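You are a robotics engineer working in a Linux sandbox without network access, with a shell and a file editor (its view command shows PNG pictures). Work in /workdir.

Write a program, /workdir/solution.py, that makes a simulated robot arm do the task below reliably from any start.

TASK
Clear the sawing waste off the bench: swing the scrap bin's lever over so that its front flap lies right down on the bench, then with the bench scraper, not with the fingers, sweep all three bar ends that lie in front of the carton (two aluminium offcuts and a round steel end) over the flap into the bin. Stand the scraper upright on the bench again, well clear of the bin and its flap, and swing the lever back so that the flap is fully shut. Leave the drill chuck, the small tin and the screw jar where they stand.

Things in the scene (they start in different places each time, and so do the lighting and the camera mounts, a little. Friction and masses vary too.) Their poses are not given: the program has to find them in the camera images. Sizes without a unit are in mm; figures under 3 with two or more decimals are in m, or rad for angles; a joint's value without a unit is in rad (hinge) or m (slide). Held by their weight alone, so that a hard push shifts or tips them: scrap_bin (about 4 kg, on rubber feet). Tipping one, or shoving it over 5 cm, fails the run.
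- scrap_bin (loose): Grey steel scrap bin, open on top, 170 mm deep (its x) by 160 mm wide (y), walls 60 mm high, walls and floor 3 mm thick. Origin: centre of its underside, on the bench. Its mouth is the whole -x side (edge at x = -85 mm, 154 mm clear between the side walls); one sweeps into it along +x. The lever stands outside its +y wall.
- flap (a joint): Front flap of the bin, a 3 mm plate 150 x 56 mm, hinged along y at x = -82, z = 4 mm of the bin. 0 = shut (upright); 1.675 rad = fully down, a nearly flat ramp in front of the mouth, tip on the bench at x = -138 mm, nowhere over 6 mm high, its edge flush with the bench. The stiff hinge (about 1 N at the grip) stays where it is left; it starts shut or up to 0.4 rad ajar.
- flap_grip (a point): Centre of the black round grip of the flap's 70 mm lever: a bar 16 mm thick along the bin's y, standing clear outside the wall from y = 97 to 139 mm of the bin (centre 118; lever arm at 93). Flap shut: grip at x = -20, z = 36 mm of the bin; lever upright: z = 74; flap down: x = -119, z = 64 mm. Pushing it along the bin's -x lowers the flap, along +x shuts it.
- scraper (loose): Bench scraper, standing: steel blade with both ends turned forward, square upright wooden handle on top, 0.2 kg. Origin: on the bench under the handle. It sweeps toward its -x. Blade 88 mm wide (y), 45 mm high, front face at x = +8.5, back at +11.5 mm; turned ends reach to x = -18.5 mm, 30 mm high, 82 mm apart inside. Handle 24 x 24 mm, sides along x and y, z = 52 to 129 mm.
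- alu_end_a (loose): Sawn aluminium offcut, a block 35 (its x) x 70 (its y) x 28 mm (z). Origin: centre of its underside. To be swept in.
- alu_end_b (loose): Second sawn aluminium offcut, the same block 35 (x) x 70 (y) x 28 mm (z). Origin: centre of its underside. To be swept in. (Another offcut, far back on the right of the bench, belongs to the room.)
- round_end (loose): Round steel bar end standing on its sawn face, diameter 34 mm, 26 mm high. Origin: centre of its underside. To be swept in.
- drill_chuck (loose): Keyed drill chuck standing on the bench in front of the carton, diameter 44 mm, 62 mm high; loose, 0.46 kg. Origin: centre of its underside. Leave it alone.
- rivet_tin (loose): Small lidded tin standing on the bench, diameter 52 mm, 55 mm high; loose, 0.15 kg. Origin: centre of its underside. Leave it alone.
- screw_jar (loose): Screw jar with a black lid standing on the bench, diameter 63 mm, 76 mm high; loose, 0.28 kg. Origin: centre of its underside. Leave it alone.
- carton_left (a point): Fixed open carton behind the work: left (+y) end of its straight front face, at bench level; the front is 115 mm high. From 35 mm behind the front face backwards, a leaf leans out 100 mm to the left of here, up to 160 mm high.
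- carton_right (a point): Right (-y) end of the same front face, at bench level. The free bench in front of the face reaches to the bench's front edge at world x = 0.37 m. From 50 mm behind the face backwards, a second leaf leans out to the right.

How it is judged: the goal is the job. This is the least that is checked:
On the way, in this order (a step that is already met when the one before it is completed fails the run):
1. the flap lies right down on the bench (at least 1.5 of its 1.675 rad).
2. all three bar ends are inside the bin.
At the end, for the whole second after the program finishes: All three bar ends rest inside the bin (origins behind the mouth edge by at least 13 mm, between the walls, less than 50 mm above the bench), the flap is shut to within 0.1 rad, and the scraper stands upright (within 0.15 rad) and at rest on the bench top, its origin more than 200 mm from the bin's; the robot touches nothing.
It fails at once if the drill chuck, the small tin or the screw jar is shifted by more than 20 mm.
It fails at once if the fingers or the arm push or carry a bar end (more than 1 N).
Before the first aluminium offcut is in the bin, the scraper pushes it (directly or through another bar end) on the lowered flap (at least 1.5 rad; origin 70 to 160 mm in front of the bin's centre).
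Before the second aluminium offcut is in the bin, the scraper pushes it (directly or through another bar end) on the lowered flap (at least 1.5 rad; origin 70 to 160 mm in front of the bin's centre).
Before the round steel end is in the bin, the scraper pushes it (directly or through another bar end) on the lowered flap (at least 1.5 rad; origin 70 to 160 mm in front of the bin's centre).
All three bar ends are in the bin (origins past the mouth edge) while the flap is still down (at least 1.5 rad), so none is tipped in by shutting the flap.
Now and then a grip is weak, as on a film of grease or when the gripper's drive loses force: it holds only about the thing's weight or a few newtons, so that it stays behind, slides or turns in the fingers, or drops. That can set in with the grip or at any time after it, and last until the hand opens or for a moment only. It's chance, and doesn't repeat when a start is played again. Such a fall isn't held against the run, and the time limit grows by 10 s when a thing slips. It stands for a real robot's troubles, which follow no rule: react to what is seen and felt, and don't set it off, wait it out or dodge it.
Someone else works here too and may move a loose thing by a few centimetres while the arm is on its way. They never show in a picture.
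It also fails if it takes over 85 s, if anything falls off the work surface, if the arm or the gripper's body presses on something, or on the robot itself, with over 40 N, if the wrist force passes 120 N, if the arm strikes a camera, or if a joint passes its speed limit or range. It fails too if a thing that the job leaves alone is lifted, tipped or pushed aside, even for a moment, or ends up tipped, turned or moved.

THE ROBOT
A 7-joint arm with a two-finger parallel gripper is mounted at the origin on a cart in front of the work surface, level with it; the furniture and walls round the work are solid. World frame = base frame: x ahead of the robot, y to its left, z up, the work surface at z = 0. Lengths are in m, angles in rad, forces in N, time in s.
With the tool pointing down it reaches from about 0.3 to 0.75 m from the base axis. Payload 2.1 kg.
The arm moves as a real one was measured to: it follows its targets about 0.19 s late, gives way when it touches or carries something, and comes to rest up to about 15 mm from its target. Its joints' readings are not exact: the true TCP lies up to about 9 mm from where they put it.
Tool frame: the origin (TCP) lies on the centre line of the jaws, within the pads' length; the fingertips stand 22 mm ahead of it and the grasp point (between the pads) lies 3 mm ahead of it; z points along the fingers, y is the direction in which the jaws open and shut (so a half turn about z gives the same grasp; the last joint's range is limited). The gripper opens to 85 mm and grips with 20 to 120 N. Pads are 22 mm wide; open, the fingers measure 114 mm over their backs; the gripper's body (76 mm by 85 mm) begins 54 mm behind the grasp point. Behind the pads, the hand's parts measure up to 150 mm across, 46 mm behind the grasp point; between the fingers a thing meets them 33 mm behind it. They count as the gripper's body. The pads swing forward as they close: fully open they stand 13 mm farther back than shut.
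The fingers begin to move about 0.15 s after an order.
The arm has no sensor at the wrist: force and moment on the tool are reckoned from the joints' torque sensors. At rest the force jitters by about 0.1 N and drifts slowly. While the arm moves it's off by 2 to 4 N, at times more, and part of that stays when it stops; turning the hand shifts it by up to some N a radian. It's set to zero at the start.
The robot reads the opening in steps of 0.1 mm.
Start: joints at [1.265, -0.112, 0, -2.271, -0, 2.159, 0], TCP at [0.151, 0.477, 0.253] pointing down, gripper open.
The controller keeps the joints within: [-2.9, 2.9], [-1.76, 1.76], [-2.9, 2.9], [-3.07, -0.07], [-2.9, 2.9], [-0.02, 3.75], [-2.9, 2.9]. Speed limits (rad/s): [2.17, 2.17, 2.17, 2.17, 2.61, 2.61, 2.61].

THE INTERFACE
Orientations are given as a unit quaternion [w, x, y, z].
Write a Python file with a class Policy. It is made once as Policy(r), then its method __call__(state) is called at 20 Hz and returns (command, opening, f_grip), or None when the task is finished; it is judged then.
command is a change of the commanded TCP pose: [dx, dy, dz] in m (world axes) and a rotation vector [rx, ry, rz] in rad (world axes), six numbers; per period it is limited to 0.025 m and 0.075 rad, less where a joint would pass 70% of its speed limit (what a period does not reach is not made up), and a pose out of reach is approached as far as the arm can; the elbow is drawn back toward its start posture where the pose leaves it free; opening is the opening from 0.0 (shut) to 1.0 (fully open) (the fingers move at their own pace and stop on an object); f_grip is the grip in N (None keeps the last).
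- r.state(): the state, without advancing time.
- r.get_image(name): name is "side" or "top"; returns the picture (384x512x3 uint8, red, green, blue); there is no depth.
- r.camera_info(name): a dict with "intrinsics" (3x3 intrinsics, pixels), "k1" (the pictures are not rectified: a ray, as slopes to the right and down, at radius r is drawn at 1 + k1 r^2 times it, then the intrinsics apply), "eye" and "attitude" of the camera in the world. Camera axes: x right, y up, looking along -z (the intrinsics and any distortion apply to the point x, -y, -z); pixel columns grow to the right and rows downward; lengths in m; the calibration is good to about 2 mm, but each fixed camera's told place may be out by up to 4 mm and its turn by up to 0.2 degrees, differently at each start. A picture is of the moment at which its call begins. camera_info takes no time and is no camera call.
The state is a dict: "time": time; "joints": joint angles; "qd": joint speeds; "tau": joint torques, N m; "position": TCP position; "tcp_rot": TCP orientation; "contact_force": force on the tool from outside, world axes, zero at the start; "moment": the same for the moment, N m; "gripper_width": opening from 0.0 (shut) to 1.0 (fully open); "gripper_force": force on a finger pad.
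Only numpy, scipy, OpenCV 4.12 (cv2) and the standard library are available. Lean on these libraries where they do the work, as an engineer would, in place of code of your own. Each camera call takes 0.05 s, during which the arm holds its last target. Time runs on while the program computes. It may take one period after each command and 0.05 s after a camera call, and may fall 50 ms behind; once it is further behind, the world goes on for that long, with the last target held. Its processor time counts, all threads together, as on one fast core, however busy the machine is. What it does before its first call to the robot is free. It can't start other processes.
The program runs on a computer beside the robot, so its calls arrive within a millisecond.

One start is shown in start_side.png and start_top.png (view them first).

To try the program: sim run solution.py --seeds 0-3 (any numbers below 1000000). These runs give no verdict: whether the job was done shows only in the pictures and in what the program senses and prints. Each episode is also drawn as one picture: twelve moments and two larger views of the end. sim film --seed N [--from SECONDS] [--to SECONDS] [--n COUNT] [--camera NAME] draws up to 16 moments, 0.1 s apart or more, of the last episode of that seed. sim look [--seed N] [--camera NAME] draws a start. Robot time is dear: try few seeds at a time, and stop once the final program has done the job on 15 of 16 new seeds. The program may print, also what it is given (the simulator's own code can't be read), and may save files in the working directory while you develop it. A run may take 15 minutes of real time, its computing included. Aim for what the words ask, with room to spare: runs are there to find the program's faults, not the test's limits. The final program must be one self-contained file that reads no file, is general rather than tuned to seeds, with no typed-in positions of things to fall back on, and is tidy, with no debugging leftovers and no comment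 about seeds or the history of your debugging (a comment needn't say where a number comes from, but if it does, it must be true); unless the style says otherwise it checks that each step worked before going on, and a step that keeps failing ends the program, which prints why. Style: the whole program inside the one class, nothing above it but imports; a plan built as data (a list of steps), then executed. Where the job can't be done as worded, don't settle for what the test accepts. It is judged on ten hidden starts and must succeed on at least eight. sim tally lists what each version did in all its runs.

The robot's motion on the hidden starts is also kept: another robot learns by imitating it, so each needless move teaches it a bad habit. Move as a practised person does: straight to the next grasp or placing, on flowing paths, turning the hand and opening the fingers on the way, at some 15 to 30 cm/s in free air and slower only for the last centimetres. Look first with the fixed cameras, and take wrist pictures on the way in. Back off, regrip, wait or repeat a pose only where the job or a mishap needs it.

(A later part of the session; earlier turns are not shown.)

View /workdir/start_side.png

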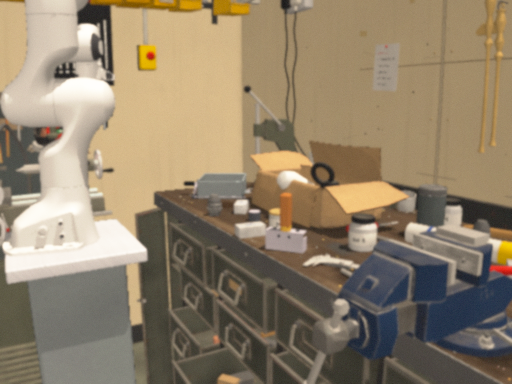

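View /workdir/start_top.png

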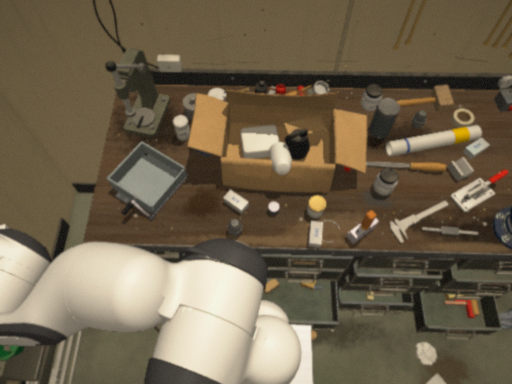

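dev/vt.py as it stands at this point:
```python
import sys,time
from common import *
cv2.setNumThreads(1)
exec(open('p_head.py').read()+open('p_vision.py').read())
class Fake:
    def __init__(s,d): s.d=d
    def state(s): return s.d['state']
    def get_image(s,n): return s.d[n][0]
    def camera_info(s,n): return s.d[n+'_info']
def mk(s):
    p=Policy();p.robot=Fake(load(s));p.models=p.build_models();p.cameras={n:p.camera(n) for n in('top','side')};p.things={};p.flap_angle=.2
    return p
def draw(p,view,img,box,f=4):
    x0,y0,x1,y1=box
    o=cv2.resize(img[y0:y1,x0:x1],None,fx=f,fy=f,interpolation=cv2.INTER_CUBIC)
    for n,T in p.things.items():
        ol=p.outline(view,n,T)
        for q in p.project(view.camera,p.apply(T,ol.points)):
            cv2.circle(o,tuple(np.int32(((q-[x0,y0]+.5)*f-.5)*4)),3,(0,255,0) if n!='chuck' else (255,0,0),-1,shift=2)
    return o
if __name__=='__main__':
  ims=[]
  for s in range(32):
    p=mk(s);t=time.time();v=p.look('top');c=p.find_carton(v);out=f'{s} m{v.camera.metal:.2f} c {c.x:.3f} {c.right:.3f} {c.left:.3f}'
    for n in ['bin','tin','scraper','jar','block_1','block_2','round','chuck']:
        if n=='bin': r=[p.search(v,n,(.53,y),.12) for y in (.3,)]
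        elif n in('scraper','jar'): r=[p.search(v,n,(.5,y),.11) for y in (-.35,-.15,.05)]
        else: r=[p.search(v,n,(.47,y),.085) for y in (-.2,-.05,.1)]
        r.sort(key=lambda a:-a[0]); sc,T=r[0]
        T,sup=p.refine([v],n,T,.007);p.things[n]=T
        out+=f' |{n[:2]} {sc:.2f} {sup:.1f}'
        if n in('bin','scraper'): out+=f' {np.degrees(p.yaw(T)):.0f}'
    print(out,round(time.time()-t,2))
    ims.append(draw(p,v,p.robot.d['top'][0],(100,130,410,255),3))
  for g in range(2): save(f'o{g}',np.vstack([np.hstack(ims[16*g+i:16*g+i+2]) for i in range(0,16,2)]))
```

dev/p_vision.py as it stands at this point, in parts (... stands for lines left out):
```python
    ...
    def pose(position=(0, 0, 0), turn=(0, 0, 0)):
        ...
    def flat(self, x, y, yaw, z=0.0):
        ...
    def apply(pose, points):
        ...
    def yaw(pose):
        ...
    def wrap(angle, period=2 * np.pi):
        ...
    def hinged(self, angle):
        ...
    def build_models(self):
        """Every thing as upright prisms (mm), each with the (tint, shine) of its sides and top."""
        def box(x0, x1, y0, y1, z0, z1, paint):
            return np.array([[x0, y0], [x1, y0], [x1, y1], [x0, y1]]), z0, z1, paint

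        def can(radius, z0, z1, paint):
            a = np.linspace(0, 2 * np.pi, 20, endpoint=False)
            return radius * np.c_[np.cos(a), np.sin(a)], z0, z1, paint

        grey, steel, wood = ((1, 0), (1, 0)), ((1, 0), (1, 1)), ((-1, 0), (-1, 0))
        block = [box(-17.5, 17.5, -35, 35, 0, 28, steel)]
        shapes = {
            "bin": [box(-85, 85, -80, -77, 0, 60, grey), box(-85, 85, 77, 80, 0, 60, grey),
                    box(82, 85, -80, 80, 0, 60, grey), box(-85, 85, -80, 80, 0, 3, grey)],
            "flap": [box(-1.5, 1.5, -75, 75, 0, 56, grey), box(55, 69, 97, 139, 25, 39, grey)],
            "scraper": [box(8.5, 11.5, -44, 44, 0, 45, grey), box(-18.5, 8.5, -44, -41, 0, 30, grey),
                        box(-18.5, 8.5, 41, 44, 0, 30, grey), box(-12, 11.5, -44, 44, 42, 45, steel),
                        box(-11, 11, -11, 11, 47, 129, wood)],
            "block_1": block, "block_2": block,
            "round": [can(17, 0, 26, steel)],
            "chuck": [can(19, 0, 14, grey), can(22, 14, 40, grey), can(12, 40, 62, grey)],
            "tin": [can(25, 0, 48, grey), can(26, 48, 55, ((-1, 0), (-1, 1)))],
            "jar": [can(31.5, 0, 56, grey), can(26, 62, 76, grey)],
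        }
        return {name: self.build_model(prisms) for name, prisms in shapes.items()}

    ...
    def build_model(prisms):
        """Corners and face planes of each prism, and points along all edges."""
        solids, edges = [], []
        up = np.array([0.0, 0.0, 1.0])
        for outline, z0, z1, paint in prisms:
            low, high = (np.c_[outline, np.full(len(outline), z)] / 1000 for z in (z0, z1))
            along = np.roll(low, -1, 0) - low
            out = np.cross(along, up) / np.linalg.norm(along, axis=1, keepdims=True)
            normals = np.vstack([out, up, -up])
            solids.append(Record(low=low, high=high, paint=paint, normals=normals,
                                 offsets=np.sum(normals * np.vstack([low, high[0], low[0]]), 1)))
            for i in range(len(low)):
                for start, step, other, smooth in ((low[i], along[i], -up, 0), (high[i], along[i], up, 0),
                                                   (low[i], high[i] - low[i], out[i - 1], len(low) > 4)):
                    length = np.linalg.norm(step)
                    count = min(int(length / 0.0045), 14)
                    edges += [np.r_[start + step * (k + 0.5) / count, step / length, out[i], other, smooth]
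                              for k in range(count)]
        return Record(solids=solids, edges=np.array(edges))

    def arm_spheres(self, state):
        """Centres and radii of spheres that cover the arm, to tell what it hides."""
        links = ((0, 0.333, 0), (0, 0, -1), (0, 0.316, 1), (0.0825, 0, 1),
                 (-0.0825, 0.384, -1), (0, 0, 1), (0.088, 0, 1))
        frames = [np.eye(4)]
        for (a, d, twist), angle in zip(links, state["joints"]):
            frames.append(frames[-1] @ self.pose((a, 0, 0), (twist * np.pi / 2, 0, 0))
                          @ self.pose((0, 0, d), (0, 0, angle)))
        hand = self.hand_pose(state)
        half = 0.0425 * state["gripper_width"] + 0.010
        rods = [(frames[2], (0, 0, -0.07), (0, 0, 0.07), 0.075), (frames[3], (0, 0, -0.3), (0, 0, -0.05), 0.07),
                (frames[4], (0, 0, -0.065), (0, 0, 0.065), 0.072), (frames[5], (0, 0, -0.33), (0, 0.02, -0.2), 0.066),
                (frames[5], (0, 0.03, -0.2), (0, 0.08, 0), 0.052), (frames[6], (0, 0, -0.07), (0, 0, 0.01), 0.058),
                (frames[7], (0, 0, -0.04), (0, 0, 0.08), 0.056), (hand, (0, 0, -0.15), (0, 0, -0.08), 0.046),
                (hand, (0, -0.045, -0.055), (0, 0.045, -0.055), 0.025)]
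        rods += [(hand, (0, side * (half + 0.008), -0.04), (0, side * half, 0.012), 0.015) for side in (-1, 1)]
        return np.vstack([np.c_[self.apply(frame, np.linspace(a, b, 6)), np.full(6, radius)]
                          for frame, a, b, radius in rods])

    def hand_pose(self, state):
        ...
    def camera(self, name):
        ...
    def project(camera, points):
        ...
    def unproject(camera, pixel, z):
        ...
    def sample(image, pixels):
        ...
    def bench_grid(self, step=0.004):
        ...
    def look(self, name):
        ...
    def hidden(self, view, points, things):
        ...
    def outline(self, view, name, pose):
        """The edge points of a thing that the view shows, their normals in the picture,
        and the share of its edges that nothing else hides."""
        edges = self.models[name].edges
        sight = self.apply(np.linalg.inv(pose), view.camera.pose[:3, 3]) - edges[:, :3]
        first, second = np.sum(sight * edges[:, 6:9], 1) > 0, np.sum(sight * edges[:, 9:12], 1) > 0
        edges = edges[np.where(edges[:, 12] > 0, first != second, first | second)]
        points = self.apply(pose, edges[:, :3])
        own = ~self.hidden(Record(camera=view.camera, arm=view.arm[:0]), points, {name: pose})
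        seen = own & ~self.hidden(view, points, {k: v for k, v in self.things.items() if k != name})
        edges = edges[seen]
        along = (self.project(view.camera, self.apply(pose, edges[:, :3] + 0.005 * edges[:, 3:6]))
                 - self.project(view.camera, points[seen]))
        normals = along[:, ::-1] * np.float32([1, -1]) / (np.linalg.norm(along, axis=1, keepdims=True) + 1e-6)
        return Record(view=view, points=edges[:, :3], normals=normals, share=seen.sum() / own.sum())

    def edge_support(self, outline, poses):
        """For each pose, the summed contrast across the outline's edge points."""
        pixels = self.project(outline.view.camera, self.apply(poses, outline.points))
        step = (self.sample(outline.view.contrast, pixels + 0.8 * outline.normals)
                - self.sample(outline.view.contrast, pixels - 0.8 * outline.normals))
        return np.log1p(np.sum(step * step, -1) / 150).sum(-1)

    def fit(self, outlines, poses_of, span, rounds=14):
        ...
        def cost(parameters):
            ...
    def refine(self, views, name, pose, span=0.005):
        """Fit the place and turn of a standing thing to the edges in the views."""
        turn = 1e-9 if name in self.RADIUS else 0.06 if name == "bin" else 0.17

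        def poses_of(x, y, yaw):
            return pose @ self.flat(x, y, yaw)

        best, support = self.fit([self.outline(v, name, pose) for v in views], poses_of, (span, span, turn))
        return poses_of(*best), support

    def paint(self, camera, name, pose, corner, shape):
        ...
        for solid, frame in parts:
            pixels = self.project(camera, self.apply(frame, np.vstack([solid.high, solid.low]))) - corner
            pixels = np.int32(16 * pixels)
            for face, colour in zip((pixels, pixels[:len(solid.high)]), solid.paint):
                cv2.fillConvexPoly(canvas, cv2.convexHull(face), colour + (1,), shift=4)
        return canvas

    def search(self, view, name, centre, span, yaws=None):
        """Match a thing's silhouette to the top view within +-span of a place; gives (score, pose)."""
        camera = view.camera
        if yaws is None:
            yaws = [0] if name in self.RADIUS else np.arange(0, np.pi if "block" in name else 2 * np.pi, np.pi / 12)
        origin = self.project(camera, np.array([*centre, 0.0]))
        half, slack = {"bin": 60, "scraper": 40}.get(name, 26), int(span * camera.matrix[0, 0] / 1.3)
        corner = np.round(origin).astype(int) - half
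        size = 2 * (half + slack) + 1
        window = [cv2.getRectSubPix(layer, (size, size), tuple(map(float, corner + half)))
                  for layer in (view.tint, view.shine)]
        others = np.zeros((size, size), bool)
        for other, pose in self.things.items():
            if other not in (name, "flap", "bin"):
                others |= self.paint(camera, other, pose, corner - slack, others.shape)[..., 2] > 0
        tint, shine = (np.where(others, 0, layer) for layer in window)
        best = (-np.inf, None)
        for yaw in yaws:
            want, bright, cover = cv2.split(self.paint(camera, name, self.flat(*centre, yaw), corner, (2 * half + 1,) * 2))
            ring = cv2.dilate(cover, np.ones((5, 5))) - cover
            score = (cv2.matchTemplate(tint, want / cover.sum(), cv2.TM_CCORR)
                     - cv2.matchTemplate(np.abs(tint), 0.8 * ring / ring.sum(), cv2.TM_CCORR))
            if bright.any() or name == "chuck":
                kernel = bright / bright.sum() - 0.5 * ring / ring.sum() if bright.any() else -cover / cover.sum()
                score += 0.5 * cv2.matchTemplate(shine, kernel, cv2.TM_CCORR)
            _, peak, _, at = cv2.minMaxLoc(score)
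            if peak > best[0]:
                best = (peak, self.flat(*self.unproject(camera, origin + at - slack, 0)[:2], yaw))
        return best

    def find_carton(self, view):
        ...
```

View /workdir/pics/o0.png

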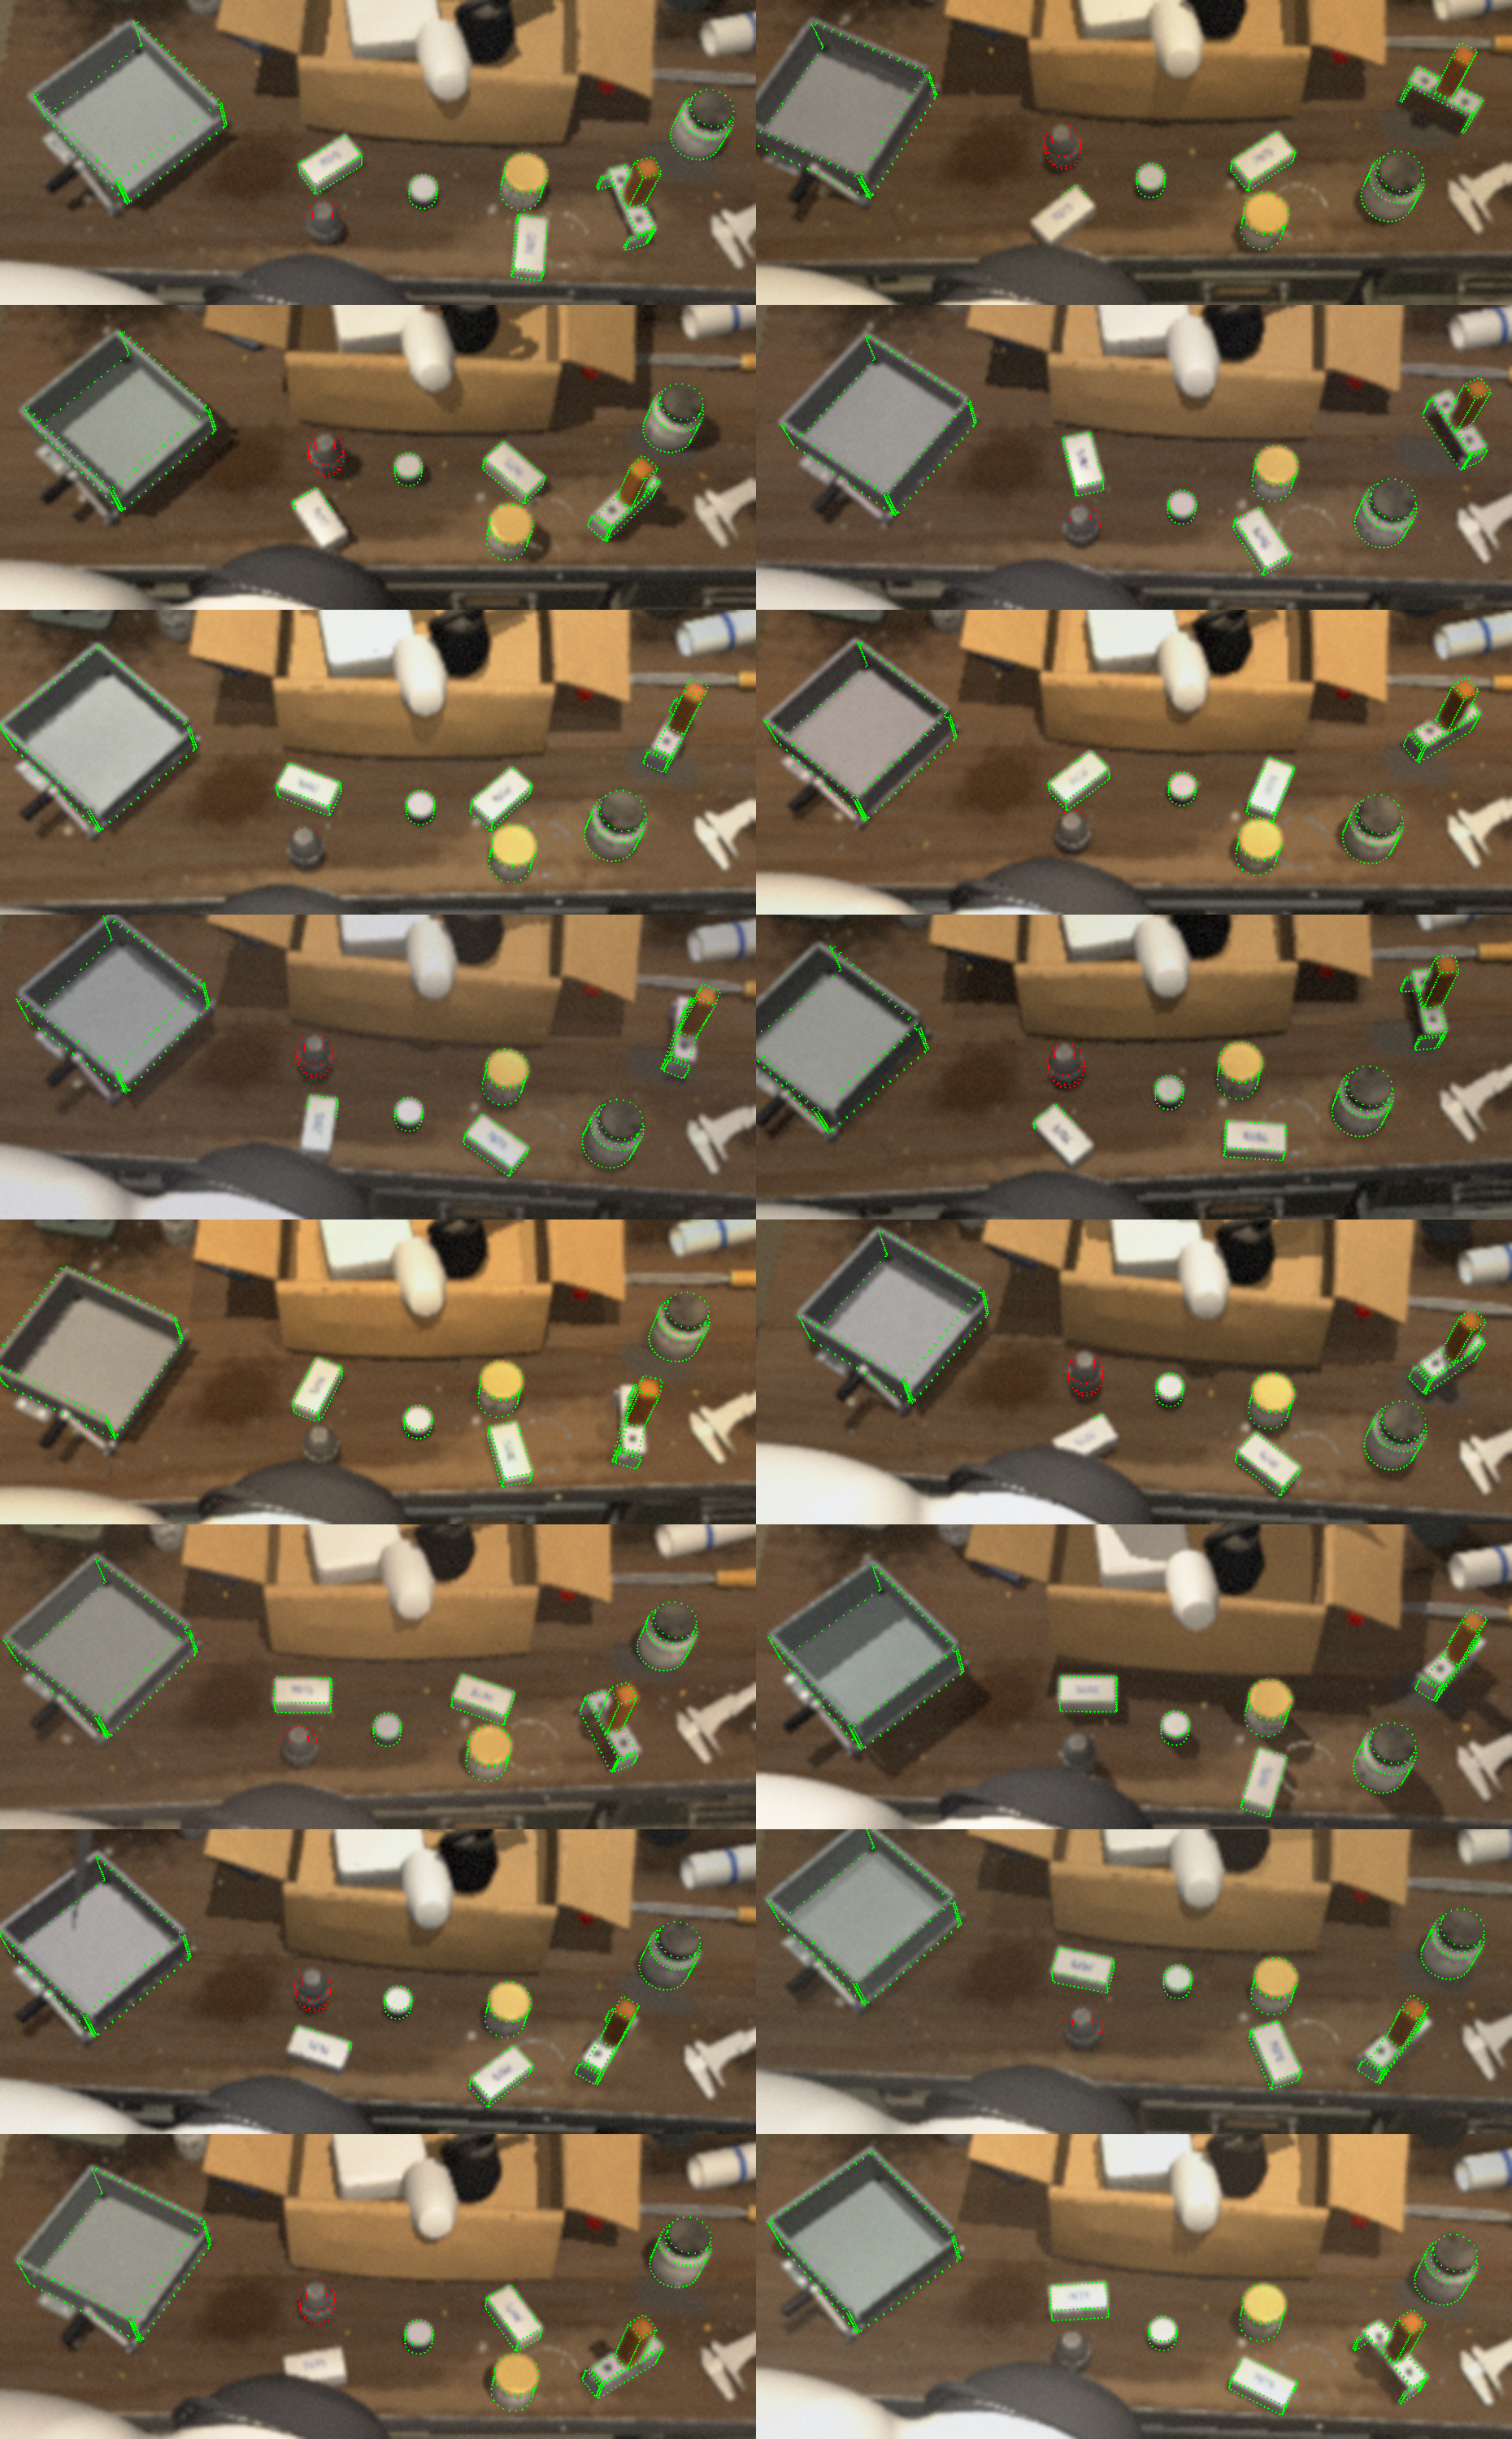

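```bash
cd /workdir/dev; cat > t1.py <<'E'
from vt import *
rows=[]
for z in (0.0,0.036,0.06):
  r=[]
  for s in (4,8,15,22):
    p=mk(s);v=p.look('top');sc,T=p.search(v,'bin',(.53,.3),.12,np.radians(np.arange(30,75,4)))
    T,_=p.refine([v],'bin',T,.008);T,_=p.refine([v],'bin',T,.004)
    X,Y=np.meshgrid(np.arange(.12,-.13,-.0006),np.arange(.16,-.11,-.0006),indexing='ij')
    px=p.project(v.camera,p.apply(T,np.stack([X,Y,X*0+z],-1)))
    o=p.sample(np.mean(p.robot.d['top'],0).astype(np.float32),px).clip(0,255).astype(np.uint8)
    f=lambda x,y:(int((.16-y)/.0006),int((.12-x)/.0006))
    for x in (-.085,-.02,.085):
        for y in (-.08,.08,.097,.139): cv2.circle(o,f(x,y),2,(255,0,0),-1)
    r.append(o)
  rows.append(np.hstack(r))
save('z1',np.vstack(rows))
p=mk(9);v=p.look('top');ims=[]
for n in('top','side'):
    v=p.look(n);o=cv2.resize(p.robot.d[n][0],None,fx=2,fy=2)
    for c in v.arm:
        q=p.project(v.camera,c[:3]);d=-(np.linalg.inv(v.camera.pose)@np.r_[c[:3],1])[2]
        cv2.circle(o,tuple(np.int32(q*2)),int(2*448*c[3]/d),(255,0,0),1)
    ims.append(o)
save('z2',np.hstack(ims))
E
python3 t1.py
```

View /workdir/pics/z1.png

View /workdir/pics/z2.png

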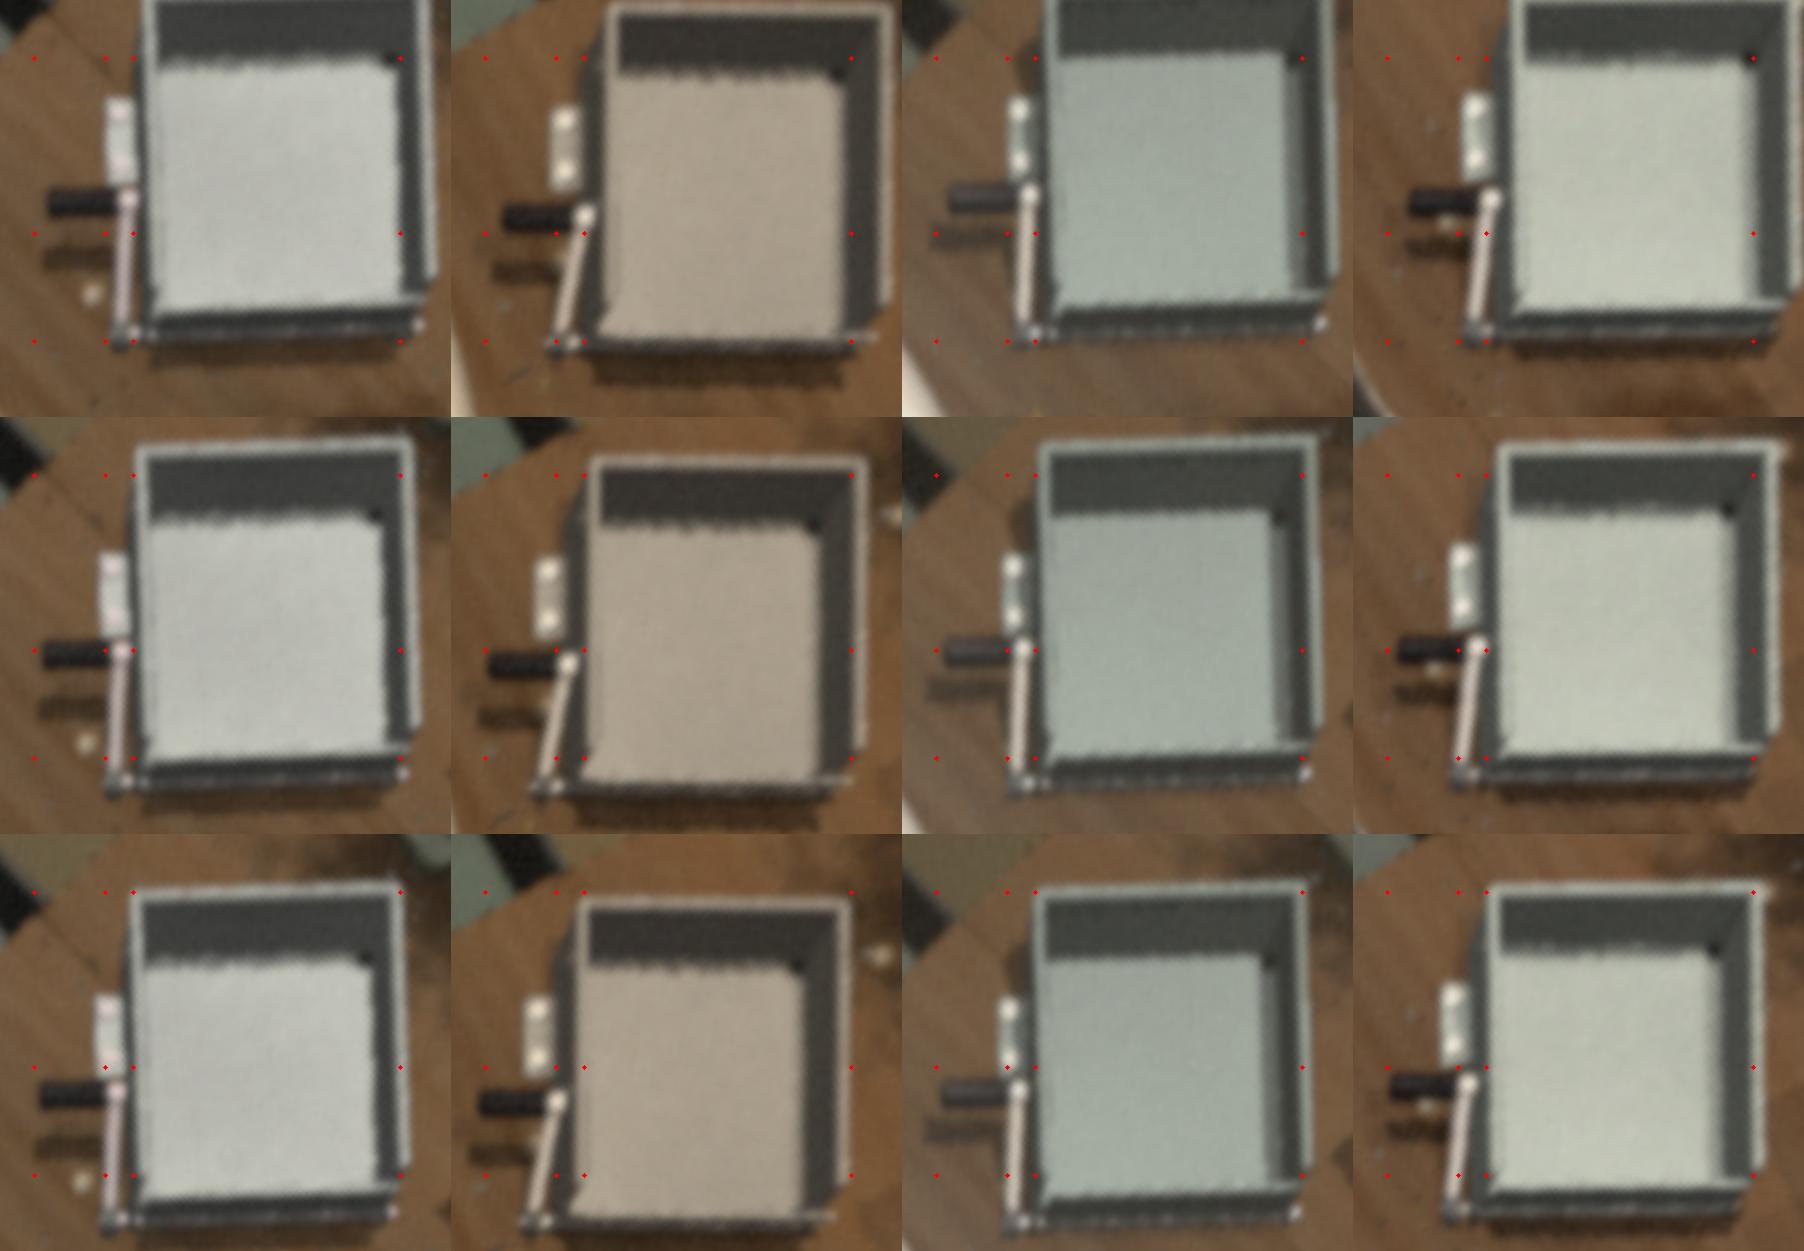

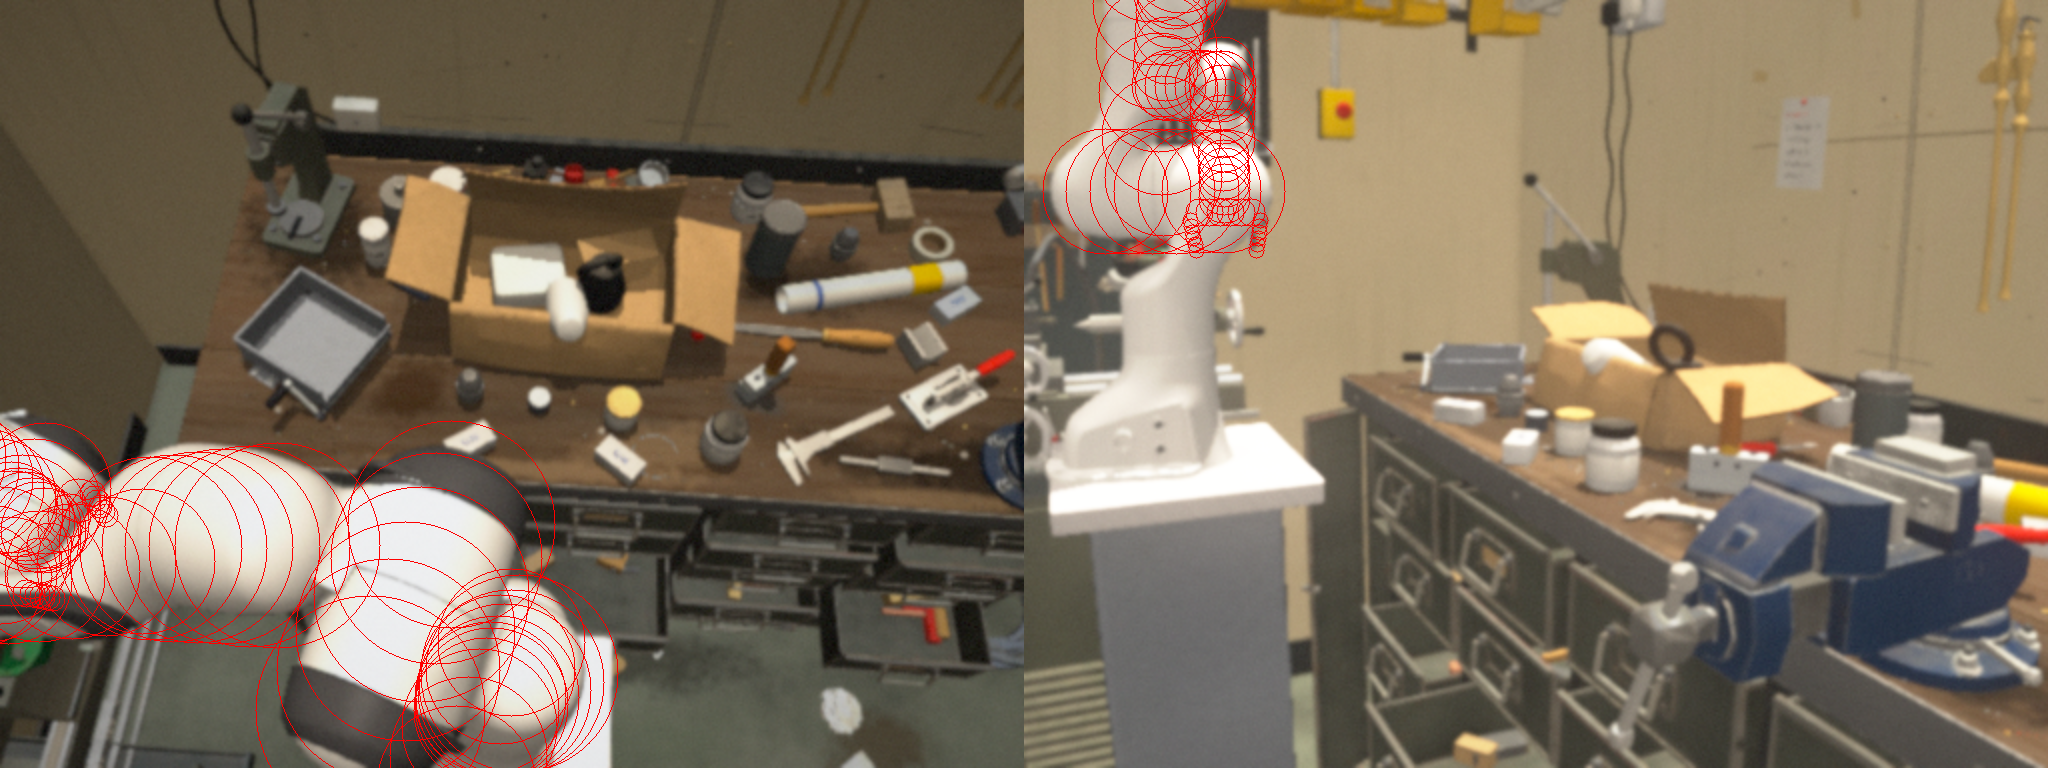

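```bash
cd /workdir/dev; python3 - <<'E'
s=open('p_vision.py').read()
def rep(a,b):
    global s
    assert s.count(a)==1,a
    s=s.replace(a,b)
rep('''box(82, 85, -80, 80, 0, 60, grey), box(-85, 85, -80, 80, 0, 3, grey)],''','''box(82, 85, -80, 80, 0, 60, grey), box(-85, 85, -80, 80, 0, 3, grey),
                    box(10, 60, 80, 96, 0, 3, grey)],''')
rep('''box(55, 69, 97, 139, 25, 39, grey)],''','''box(55, 69, 97, 139, 25, 39, grey)],''')
rep('''        return {name: self.build_model(prisms) for name, prisms in shapes.items()}
''','''        models = {name: self.build_model(prisms) for name, prisms in shapes.items()}
        rim = np.array([[-85, -78.5, 60], [83.5, -78.5, 60], [83.5, 78.5, 60], [-85, 78.5, 60]]) / 1000
        models["bin"].edges = np.vstack([self.thin_line(a, b) for a, b in zip(rim, rim[1:])])
        lever = self.thin_line(np.array([0, 0.093, 0]), np.array([0.062, 0.093, 0.032]), 10)
        models["flap"].edges = np.vstack([models["flap"].edges, lever])
        return models

    @staticmethod
    def thin_line(start, end, count=24):
        """Edge points for a bright part that is only about a pixel wide."""
        along = (end - start) / np.linalg.norm(end - start)
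        return np.array([np.r_[point, along, 0, 0, 1, 0, 0, -1, 0, 1]
                         for point in np.linspace(start, end, count + 2)[1:-1]])
''')
rep("out[i], other, smooth]","out[i], other, smooth, 0]")
rep("(frames[4], (0, 0, -0.065), (0, 0, 0.065), 0.072)","(frames[4], (0, 0, -0.06), (0, 0, 0.06), 0.064)")
rep("return Record(view=view, points=edges[:, :3], normals=normals, share=seen.sum() / own.sum())",
"return Record(view=view, points=edges[:, :3], normals=normals, thin=edges[:, 13] > 0,\n                      share=seen.sum() / own.sum())")
rep('''        step = (self.sample(outline.view.contrast, pixels + 0.8 * outline.normals)
                - self.sample(outline.view.contrast, pixels - 0.8 * outline.normals))
        return''','''        across = outline.normals * np.where(outline.thin, np.float32(1.6), np.float32(0.8))[:, None]
        left, right = (self.sample(outline.view.contrast, pixels + side * across) for side in (1, -1))
        step = left - right
        if outline.thin.any():
            ridge = 2 * self.sample(outline.view.contrast, pixels) - left - right
            step = np.where(outline.thin[:, None], np.maximum(ridge, 0) * np.float32([2, 1]), step)
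        return''')
i=s.index('    def search(')
s=s[:i]+'''    def search(self, view, name, area, yaws=None):
        """Match a thing's silhouette to the top view within an area (x0, x1, y0, y1): (score, pose)."""
        camera = view.camera
        if yaws is None:
            yaws = [0] if name in self.RADIUS else np.arange(0, 2 * np.pi if name == "scraper" else np.pi, np.pi / 14)
        x0, x1, y0, y1 = area
        centre = ((x0 + x1) / 2, (y0 + y1) / 2)
        origin = self.project(camera, np.array([*centre, 0.0]))
        allowed = self.project(camera, np.array([[x0, y0, 0], [x0, y1, 0], [x1, y1, 0], [x1, y0, 0]])) - origin
        half, slack = {"bin": 60, "scraper": 36, "jar": 26}.get(name, 20), int(np.abs(allowed).max()) + 1
        allowed = cv2.fillConvexPoly(np.zeros((2 * slack + 1,) * 2, np.uint8), np.int32(allowed + slack), 1)
        corner = np.round(origin).astype(int) - half
        size = (2 * (half + slack) + 1,) * 2
        taken = cv2.getRectSubPix(self.off_bench(view), size, tuple(map(float, corner + half))) > 0
        for other, pose in self.things.items():
            if other not in (name, "flap", "bin"):
                taken |= self.paint(camera, other, pose, corner - slack, size)[..., 2] > 0
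        tint, shine = (cv2.getRectSubPix(layer, size, tuple(map(float, corner + half))) * ~taken
                       for layer in (view.tint, view.shine))
        best = (-np.inf, None)
        for yaw in yaws:
            want, bright, cover = cv2.split(
                self.paint(camera, name, self.flat(*centre, yaw), corner, (2 * half + 1,) * 2))
            ring = cv2.dilate(cover, np.ones((5, 5))) - cover
            score = (cv2.matchTemplate(tint, want / cover.sum(), cv2.TM_CCORR)
                     - cv2.matchTemplate(np.abs(tint), 0.8 * ring / ring.sum(), cv2.TM_CCORR))
            if bright.any() or name == "chuck":
                kernel = bright / bright.sum() - 0.5 * ring / ring.sum() if bright.any() else -cover / cover.sum()
                score += 0.5 * cv2.matchTemplate(shine, kernel, cv2.TM_CCORR)
            _, peak, _, at = cv2.minMaxLoc(score, allowed)
            if peak > best[0]:
                best = (peak, self.flat(*self.unproject(camera, origin + at - slack, 0)[:2], yaw))
        return best

    def off_bench(self, view):
        """Mask of what the top view shows in front of the bench's edge, and of the arm."""
        if not hasattr(view, "mask"):
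            view.mask = np.zeros(view.tint.shape, np.uint8)
            front = [[self.BENCH_EDGE, 0.7, 0], [self.BENCH_EDGE, -0.7, 0], [0.1, -0.7, 0], [0.1, 0.7, 0]]
            cv2.fillConvexPoly(view.mask, np.int32(self.project(view.camera, np.array(front))), 1)
            depths = -self.apply(np.linalg.inv(view.camera.pose), view.arm[:, :3])[:, 2]
            radii = view.arm[:, 3] / depths * view.camera.matrix[0, 0]
            for pixel, radius in zip(self.project(view.camera, view.arm[:, :3]), radii):
                cv2.circle(view.mask, tuple(map(int, pixel)), int(radius), 1, -1)
        return view.mask

    def search_strip(self, view, name, y0, y1, depth=0.0):
        """The best match on the strip of bench from its edge to `depth` behind the carton's front."""
        cuts = np.linspace(y0, y1, int((y1 - y0) / 0.24) + 2)
        return max((self.search(view, name, (self.BENCH_EDGE + 0.01, self.carton.x + depth, a - 0.01, b + 0.01))
                    for a, b in zip(cuts, cuts[1:])), key=lambda match: match[0])

    def find_carton(self, view):
        """The carton's front face (x, and y of its ends): the near side of the big cardboard patch."""
        grid = self.bench_grid()
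        tint = cv2.blur(self.sample(view.tint, self.project(view.camera, grid)), (3, 3))
        mask = np.uint8(tint < 0.55 * np.percentile(tint, 10))
        mask = cv2.morphologyEx(cv2.morphologyEx(mask, cv2.MORPH_CLOSE, np.ones((1, 9))), cv2.MORPH_OPEN, np.ones((7, 29)))
        wide = np.flatnonzero(mask.sum(1) > 35)
        if not len(wide):
            raise RuntimeError("the carton is not to be seen")
        ends = grid[0, mask[wide[0] + 5] > 0, 1]
        return Record(x=grid[wide[0], 0, 0], right=ends.min(), left=ends.max())

    def align_side_camera(self, side):
        """Shift the side camera until it agrees with the top camera on where the things stand."""
        outlines = [(self.outline(side, name, pose), pose) for name, pose in self.things.items()
                    if name not in ("flap", "scraper")]
        whole = Record(view=side, points=np.vstack([self.apply(pose, o.points) for o, pose in outlines]),
                       normals=np.vstack([o.normals for o, _ in outlines]),
                       thin=np.concatenate([o.thin for o, _ in outlines]))
        axes = side.camera.pose[:3, :2].T
        for span in (0.016, 0.003):
            shift, _ = self.fit([whole], lambda u, v: self.pose(np.c_[u, v] @ axes), (span, span), rounds=10)
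            side.camera.pose[:3, 3] -= shift @ axes

    def fit_flap(self, views, bin_pose, angle, span):
        """The flap's angle within +-span of a guess, and its support."""
        def poses_of(change):
            return bin_pose @ self.hinged(angle + change)

        outlines = [self.outline(view, "flap", poses_of(0.0)) for view in views]
        change, support = self.fit(outlines, poses_of, (span,), rounds=6)
        return angle + change[0], support

    def set_flap(self, angle):
        self.flap_angle = angle
        self.things["flap"] = self.things["bin"] @ self.hinged(angle)

    def survey(self):
        """Find everything in one picture from each camera."""
        top, side = views = [self.look("top"), self.look("side")]
        self.carton = self.find_carton(top)
        front = (self.carton.right - 0.03, self.carton.left + 0.03)
        bench = (-0.48, self.carton.left + 0.05, 0.05)
        strips = {"bin": (self.carton.left + 0.1, self.carton.left + 0.33, 0.08), "tin": bench, "scraper": bench,
                  "jar": bench, "block_1": front, "block_2": front, "round": front, "chuck": front}
        for name, strip in strips.items():
            score, pose = self.search_strip(top, name, *strip)
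            self.scores[name]=score
            if score < 0.25:
                raise RuntimeError(f"the {name} is not to be seen")
            if name == "bin":
                turned = [self.refine([top], name, pose @ self.flat(0, 0, k * np.pi / 2), 0.016)[0] for k in range(4)]
                pose = max(turned, key=lambda guess: self.fit_flap([top], guess, 0.2, 0.25)[1])
                self.scores['binm']=sorted(self.fit_flap([top], guess, 0.2, 0.25)[1] for guess in turned)
            self.things[name], _ = self.refine([top], name, pose)
        self.align_side_camera(side)
        self.set_flap(self.fit_flap(views, self.things["bin"], 0.2, 0.25)[0])
        self.things["scraper"] = self.face_scraper(views, self.things["scraper"])

    def face_scraper(self, views, pose):
        """Tell the scraper's front from its back, and fit it closely."""
        fits = [self.refine(views, "scraper", pose @ self.flat(0, 0, turn)) for turn in (0, np.pi)]
        fits = [self.refine(views, "scraper", pose, 0.003) for pose, _ in fits]
        self.scores['sm']=[(round(np.degrees(self.yaw(p))),round(s,2)) for p,s in fits]
        return max(fits, key=lambda fit: fit[1])[0]
'''
rep('turn = 1e-9 if name in self.RADIUS else 0.06 if name == "bin" else 0.17','turn = 1e-9 if name in self.RADIUS else 10 * span if name == "bin" else 40 * span')
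open('p_vision.py','w').write(s)
v=open('vt.py').read()
v=v[:v.index("if __name__")]+'''if __name__=='__main__':
  ims=[];ims2=[];res={}
  for s in range(32):
    p=mk(s);p.scores={};e0=p.cameras['side'].pose[:3,3].copy();t=time.time();p.survey();t=time.time()-t;c=p.carton
    print(s,f'c {c.x:.3f} {c.right:.3f} {c.left:.3f}',' '.join(f'{k[:2]}{v:.2f}' for k,v in p.scores.items() if np.isscalar(v)),np.round(p.scores['binm'][-2:],2),round(np.degrees(p.yaw(p.things['bin']))),round(p.flap_angle,2),p.scores['sm'],((p.cameras['side'].pose[:3,3]-e0)*1000).round(1),round(t,2))
    res[s]=(p.things,p.carton,p.flap_angle)
    ims.append(draw(p,p.look('top'),p.robot.d['top'][0],(90,130,410,255),3))
    ims2.append(draw(p,p.look('side'),p.robot.d['side'][0],(165,160,395,270),4))
  pickle.dump(res,open('scenes.pkl','wb'))
  for g in range(3):
    save(f'o{g}',np.vstack([np.hstack(ims[12*g+i:12*g+i+2]) for i in range(0,12 if g<2 else 8,2)]))
    save(f'p{g}',np.vstack([np.hstack(ims2[12*g+i:12*g+i+2]) for i in range(0,12 if g<2 else 8,2)]))
'''
open('vt.py','w').write(v)
E
export OMP_NUM_THREADS=1 OPENBLAS_NUM_THREADS=1; python3 vt.py | sed 's/np.float[0-9]*//g'
```

```text
0 c 0.562 -0.232 0.096 bi0.64 ti1.01 sc0.86 ja0.64 bl1.28 bl1.16 ro1.24 ch0.70 [1.44 1.44] 45 0.36 [(-71, (2.15)), (104, (1.86))] [ 4.1 -1.8  2.3] 0.5
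1 c 0.558 -0.228 0.092 bi0.75 ti1.01 sc0.95 ja0.74 bl1.17 bl0.89 ro1.23 ch0.70 [1.1  1.41] 63 0.18 [(-31, (2.25)), (140, (1.95))] [-7.1  4.5  2.5] 0.45
2 c 0.566 -0.232 0.100 bi0.66 ti0.87 sc0.95 ja0.59 bl1.15 bl1.08 ro1.19 ch0.68 [1.37 1.51] 137 -0.05 [(-134, (2.29)), (42, (1.93))] [ 4.1 -2.6 -2.1] 0.51
3 c 0.562 -0.232 0.096 bi0.66 ti1.02 sc0.91 ja0.74 bl1.21 bl1.18 ro1.22 ch0.67 [1.4  1.41] 57 0.09 [(-64, (1.95)), (111, (1.78))] [0.9 0.1 2.7] 0.49
4 c 0.554 -0.232 0.100 bi0.69 ti0.72 sc0.74 ja0.73 bl1.26 bl1.19 ro1.24 ch0.56 [1.68 1.84] 47 0.29 [(-120, (2.16)), (58, (1.85))] [-3.9  2.1 -0.3] 0.48
5 c 0.558 -0.232 0.092 bi0.77 ti0.67 sc0.78 ja0.72 bl1.25 bl1.21 ro1.21 ch0.48 [1.58 1.61] 51 0.07 [(-146, (1.96)), (33, (1.79))] [ 0.2 -0.9 -3.7] 0.49
6 c 0.566 -0.236 0.100 bi0.70 ti0.95 sc0.78 ja0.66 bl1.20 bl0.95 ro1.25 ch0.67 [1.45 1.83] 53 0.45 [(67, (1.9)), (-97, (1.92))] [ 1.2 -1.1 -1.9] 0.47
7 c 0.562 -0.232 0.096 bi0.72 ti0.98 sc0.80 ja0.77 bl1.15 bl1.08 ro1.25 ch0.72 [1.45 1.53] 50 0.21 [(-87, (1.93)), (90, (1.86))] [ 5.4 -2.8  0.7] 0.48
8 c 0.558 -0.232 0.096 bi0.68 ti0.84 sc0.94 ja0.63 bl1.24 bl1.23 ro1.24 ch0.28 [1.36 1.91] 60 0.4 [(69, (2.26)), (-95, (2.41))] [-2.3  1.8  2.2] 0.5
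9 c 0.566 -0.232 0.088 bi0.72 ti0.80 sc0.79 ja0.73 bl1.18 bl0.79 ro1.24 ch0.69 [1.45 1.85] 60 0.34 [(-139, (2.12)), (44, (1.93))] [ 8.3 -4.1  1.4] 0.49
10 c 0.558 -0.232 0.096 bi0.70 ti1.05 sc0.96 ja0.61 bl1.23 bl1.21 ro1.23 ch0.68 [1.29 1.3 ] -42 0.12 [(107, (1.78)), (-69, (2.18))] [ 2.1 -1.5 -2. ] 0.49
Traceback (most recent call last):
  File "/workdir/dev/vt.py", line 24, in <module>
    p=mk(s);p.scores={};e0=p.cameras['side'].pose[:3,3].copy();t=time.time();p.survey();t=time.time()-t;c=p.carton
                                                                             ~~~~~~~~^^
  File "<string>", line 367, in survey
RuntimeError: the chuck is not to be seen
```

```bash
cd /workdir/dev; cat > ed.py <<'E'
class F:
    def __init__(s,n): s.n=n;s.s=open(n).read()
    def rep(s,a,b):
        assert s.s.count(a)==1,(s.s.count(a),a)
        s.s=s.s.replace(a,b);return s
    def between(s,a,b,new):
        assert s.s.count(a)==1,(s.s.count(a),a)
        i=s.s.index(a);j=s.s.index(b,i) if b else len(s.s)
        s.s=s.s[:i]+new+s.s[j:];return s
    def save(s): open(s.n,'w').write(s.s)
E
python3 - <<'E'
from ed import F
f=F('p_vision.py')
f.between('''            if name == "bin":
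                turned''','    def face_scraper','''            self.things[name], _ = self.refine([top], name, pose, 0.015 if name == "bin" else 0.005)
        self.align_side_camera(side)
        self.face_bin(views)
        self.things["scraper"] = self.face_scraper(views, self.things["scraper"])
        for name in self.PIECES + ("chuck",):
            if self.outline(top, name, self.things[name]).share < 0.8:
                self.things[name], _ = self.refine(views, name, self.things[name])

    def face_bin(self, views):
        """Of the bin's quarter turns that open toward the bar ends, keep the one whose lever and flap show."""
        start, fits = self.things["bin"], []
        toward = start[:3, 3] - self.things["round"][:3, 3]
        for quarter in range(4):
            pose = start @ self.flat(0, 0, quarter * np.pi / 2)
            if pose[:3, 0] @ toward > 0:
                pose, rim = self.refine(views[:1], "bin", pose, 0.013)
                pose, rim = self.refine(views[:1], "bin", pose, 0.003)
                self.things["bin"] = pose
                angle, support = self.fit_flap(views, pose, 0.2, 0.25)
                fits.append((rim + support, angle, pose))
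        self.scores['binm']=sorted(f[0] for f in fits)
        _, angle, self.things["bin"] = max(fits, key=lambda fit: fit[0])
        self.set_flap(angle)

''')
f.rep('''        return max(fits, key=lambda fit: fit[1])[0]''','''        toward = self.things["bin"][:3, 3] - pose[:3, 3]
        return max(fits, key=lambda fit: fit[1] + 0.15 * (fit[0][:3, 0] @ toward < 0))[0]''')
f.rep('"""Tell the scraper\'s front from its back, and fit it closely."""','"""Tell the scraper\'s front from its back (in doubt it faces the bin), and fit it closely."""')
f.rep('''        best = (-np.inf, None)
''','''        inner = tint + 0.3 * (behind == 2)
        best = (-np.inf, None)
''').rep("cv2.matchTemplate(tint, want","cv2.matchTemplate(inner.astype(np.float32), want")
f.rep('''        taken = cv2.getRectSubPix(self.off_bench(view), size, tuple(map(float, corner + half))) > 0
''','''        behind = cv2.getRectSubPix(self.off_bench(view), size, tuple(map(float, corner + half)))
        taken = behind > 0
''').rep("int(radius), 1, -1)","int(radius), 2, -1)").rep("shows in front of the bench's edge, and of the arm.","shows in front of the bench's edge (1) and of the arm (2).")
f.rep("(0, 0, 0.06), 0.064)","(0, 0, 0.06), 0.062)")
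f.save()
E
export OMP_NUM_THREADS=1 OPENBLAS_NUM_THREADS=1; python3 vt.py | sed 's/np.float[0-9]*//g'
```

```text
0 c 0.562 -0.232 0.096 bi0.64 ti1.01 sc0.86 ja0.64 bl1.28 bl1.16 ro1.24 ch0.71 [3.41 5.03] 45 0.37 [(-71, (2.15)), (104, (1.86))] [ 4.1 -1.7  2.4] 0.47
1 c 0.558 -0.228 0.092 bi0.75 ti1.01 sc0.95 ja0.74 bl1.17 bl1.09 ro1.23 ch0.70 [3.13 4.9 ] 64 0.18 [(-31, (2.28)), (139, (1.95))] [-7.2  4.5  2.4] 0.44
2 c 0.566 -0.232 0.100 bi0.66 ti0.87 sc0.95 ja0.59 bl1.17 bl1.15 ro1.19 ch0.68 [3.78 5.51] 47 0.31 [(-134, (2.28)), (42, (1.94))] [ 4.2 -2.7 -2.3] 0.44
3 c 0.562 -0.232 0.096 bi0.66 ti1.02 sc0.91 ja0.74 bl1.21 bl1.18 ro1.22 ch0.67 [2.87 3.09] 57 0.08 [(-64, (1.96)), (111, (1.78))] [ 1.3 -0.   2.8] 0.44
4 c 0.554 -0.232 0.100 bi0.69 ti0.72 sc0.74 ja0.73 bl1.26 bl1.19 ro1.24 ch0.65 [3.91 5.82] 47 0.29 [(-120, (2.15)), (58, (1.85))] [-4.3  2.3 -0.4] 0.44
5 c 0.558 -0.232 0.092 bi0.77 ti0.67 sc0.78 ja0.72 bl1.25 bl1.21 ro1.21 ch0.59 [3.73 5.54] 51 0.07 [(-146, (1.96)), (33, (1.78))] [ 0.3 -1.  -3.9] 0.44
6 c 0.566 -0.236 0.100 bi0.70 ti0.95 sc0.78 ja0.66 bl1.20 bl1.06 ro1.25 ch0.67 [3.55 5.47] 53 0.45 [(67, (1.91)), (-97, (1.92))] [ 1.2 -1.  -1.8] 0.44
7 c 0.562 -0.232 0.096 bi0.72 ti0.98 sc0.80 ja0.77 bl1.18 bl1.15 ro1.25 ch0.72 [3.53 5.27] 50 0.2 [(-87, (1.93)), (89, (1.85))] [ 5.5 -2.8  0.8] 0.45
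8 c 0.558 -0.232 0.096 bi0.68 ti0.84 sc0.94 ja0.63 bl1.24 bl1.23 ro1.24 ch0.49 [3.64 5.46] 60 0.4 [(69, (2.26)), (-95, (2.41))] [-2.6  2.   2.2] 0.46
9 c 0.566 -0.232 0.088 bi0.72 ti0.80 sc0.79 ja0.73 bl1.18 bl0.96 ro1.24 ch0.69 [3.86 5.72] 60 0.34 [(-139, (2.11)), (44, (1.92))] [ 8.2 -4.1  1.1] 0.47
10 c 0.558 -0.232 0.096 bi0.70 ti1.05 sc0.96 ja0.61 bl1.23 bl1.21 ro1.23 ch0.69 [2.94 4.49] 48 0.26 [(107, (1.77)), (-69, (2.17))] [ 2.  -1.6 -2.5] 0.46
11 c 0.554 -0.232 0.096 bi0.66 ti0.87 sc0.83 ja0.70 bl1.12 bl1.08 ro1.21 ch0.36 [3.47 5.09] 46 0.12 [(-125, (2.07)), (47, (1.74))] [-4.1  1.4 -3.9] 0.47
12 c 0.558 -0.228 0.084 bi0.69 ti0.91 sc0.92 ja0.60 bl1.24 bl1.21 ro1.25 ch0.68 [3.59 5.41] 48 0.23 [(-119, (2.77)), (57, (2.23))] [ 5.  -2.4  1.2] 0.47
13 c 0.562 -0.232 0.096 bi0.71 ti1.14 sc1.06 ja0.59 bl1.26 bl1.22 ro1.25 ch0.73 [3.36 4.88] 50 0.11 [(-126, (2.54)), (54, (2.1))] [ 2.9 -1.6 -0.2] 0.43
14 c 0.558 -0.224 0.108 bi0.78 ti0.98 sc1.01 ja0.58 bl1.18 bl0.61 ro1.24 ch0.67 [3.56 5.14] 62 0.31 [(-146, (2.0)), (37, (1.76))] [-1.   1.3  3.2] 0.48
15 c 0.562 -0.500 0.096 bi0.66 ti0.89 sc0.97 ja0.50 bl1.22 bl1.21 ro1.24 ch0.45 [3.71 5.55] 46 0.29 [(-53, (2.38)), (127, (2.06))] [-0.   0.7  3. ] 0.51
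16 c 0.558 -0.232 0.096 bi0.74 ti0.87 sc0.95 ja0.70 bl1.20 bl1.05 ro1.26 ch0.72 [3.72 5.69] 52 0.3 [(97, (1.92)), (-79, (2.14))] [ 0.9 -0.5 -0.2] 0.47
17 c 0.558 -0.232 0.096 bi0.68 ti1.02 sc0.95 ja0.55 bl1.17 bl0.89 ro1.23 ch0.70 [3.13 4.72] 52 0.15 [(-45, (1.96)), (143, (1.73))] [-1.5  1.3  2.4] 0.47
18 c 0.558 -0.228 0.104 bi0.68 ti0.99 sc0.93 ja0.60 bl1.22 bl0.76 ro1.22 ch0.69 [3.2  5.02] 47 0.43 [(83, (1.97)), (-84, (2.14))] [-0.5 -0.3 -2.5] 0.47
19 c 0.558 -0.224 0.100 bi0.64 ti1.13 sc0.85 ja0.71 bl1.19 bl1.15 ro1.24 ch0.70 [2.79 4.64] 46 0.2 [(-72, (1.91)), (105, (1.74))] [-0.1  0.4  1.4] 0.44
Traceback (most recent call last):
  File "/workdir/dev/vt.py", line 24, in <module>
    p=mk(s);p.scores={};e0=p.cameras['side'].pose[:3,3].copy();t=time.time();p.survey();t=time.time()-t;c=p.carton
                                                                             ~~~~~~~~^^
  File "<string>", line 369, in survey
RuntimeError: the chuck is not to be seen
```

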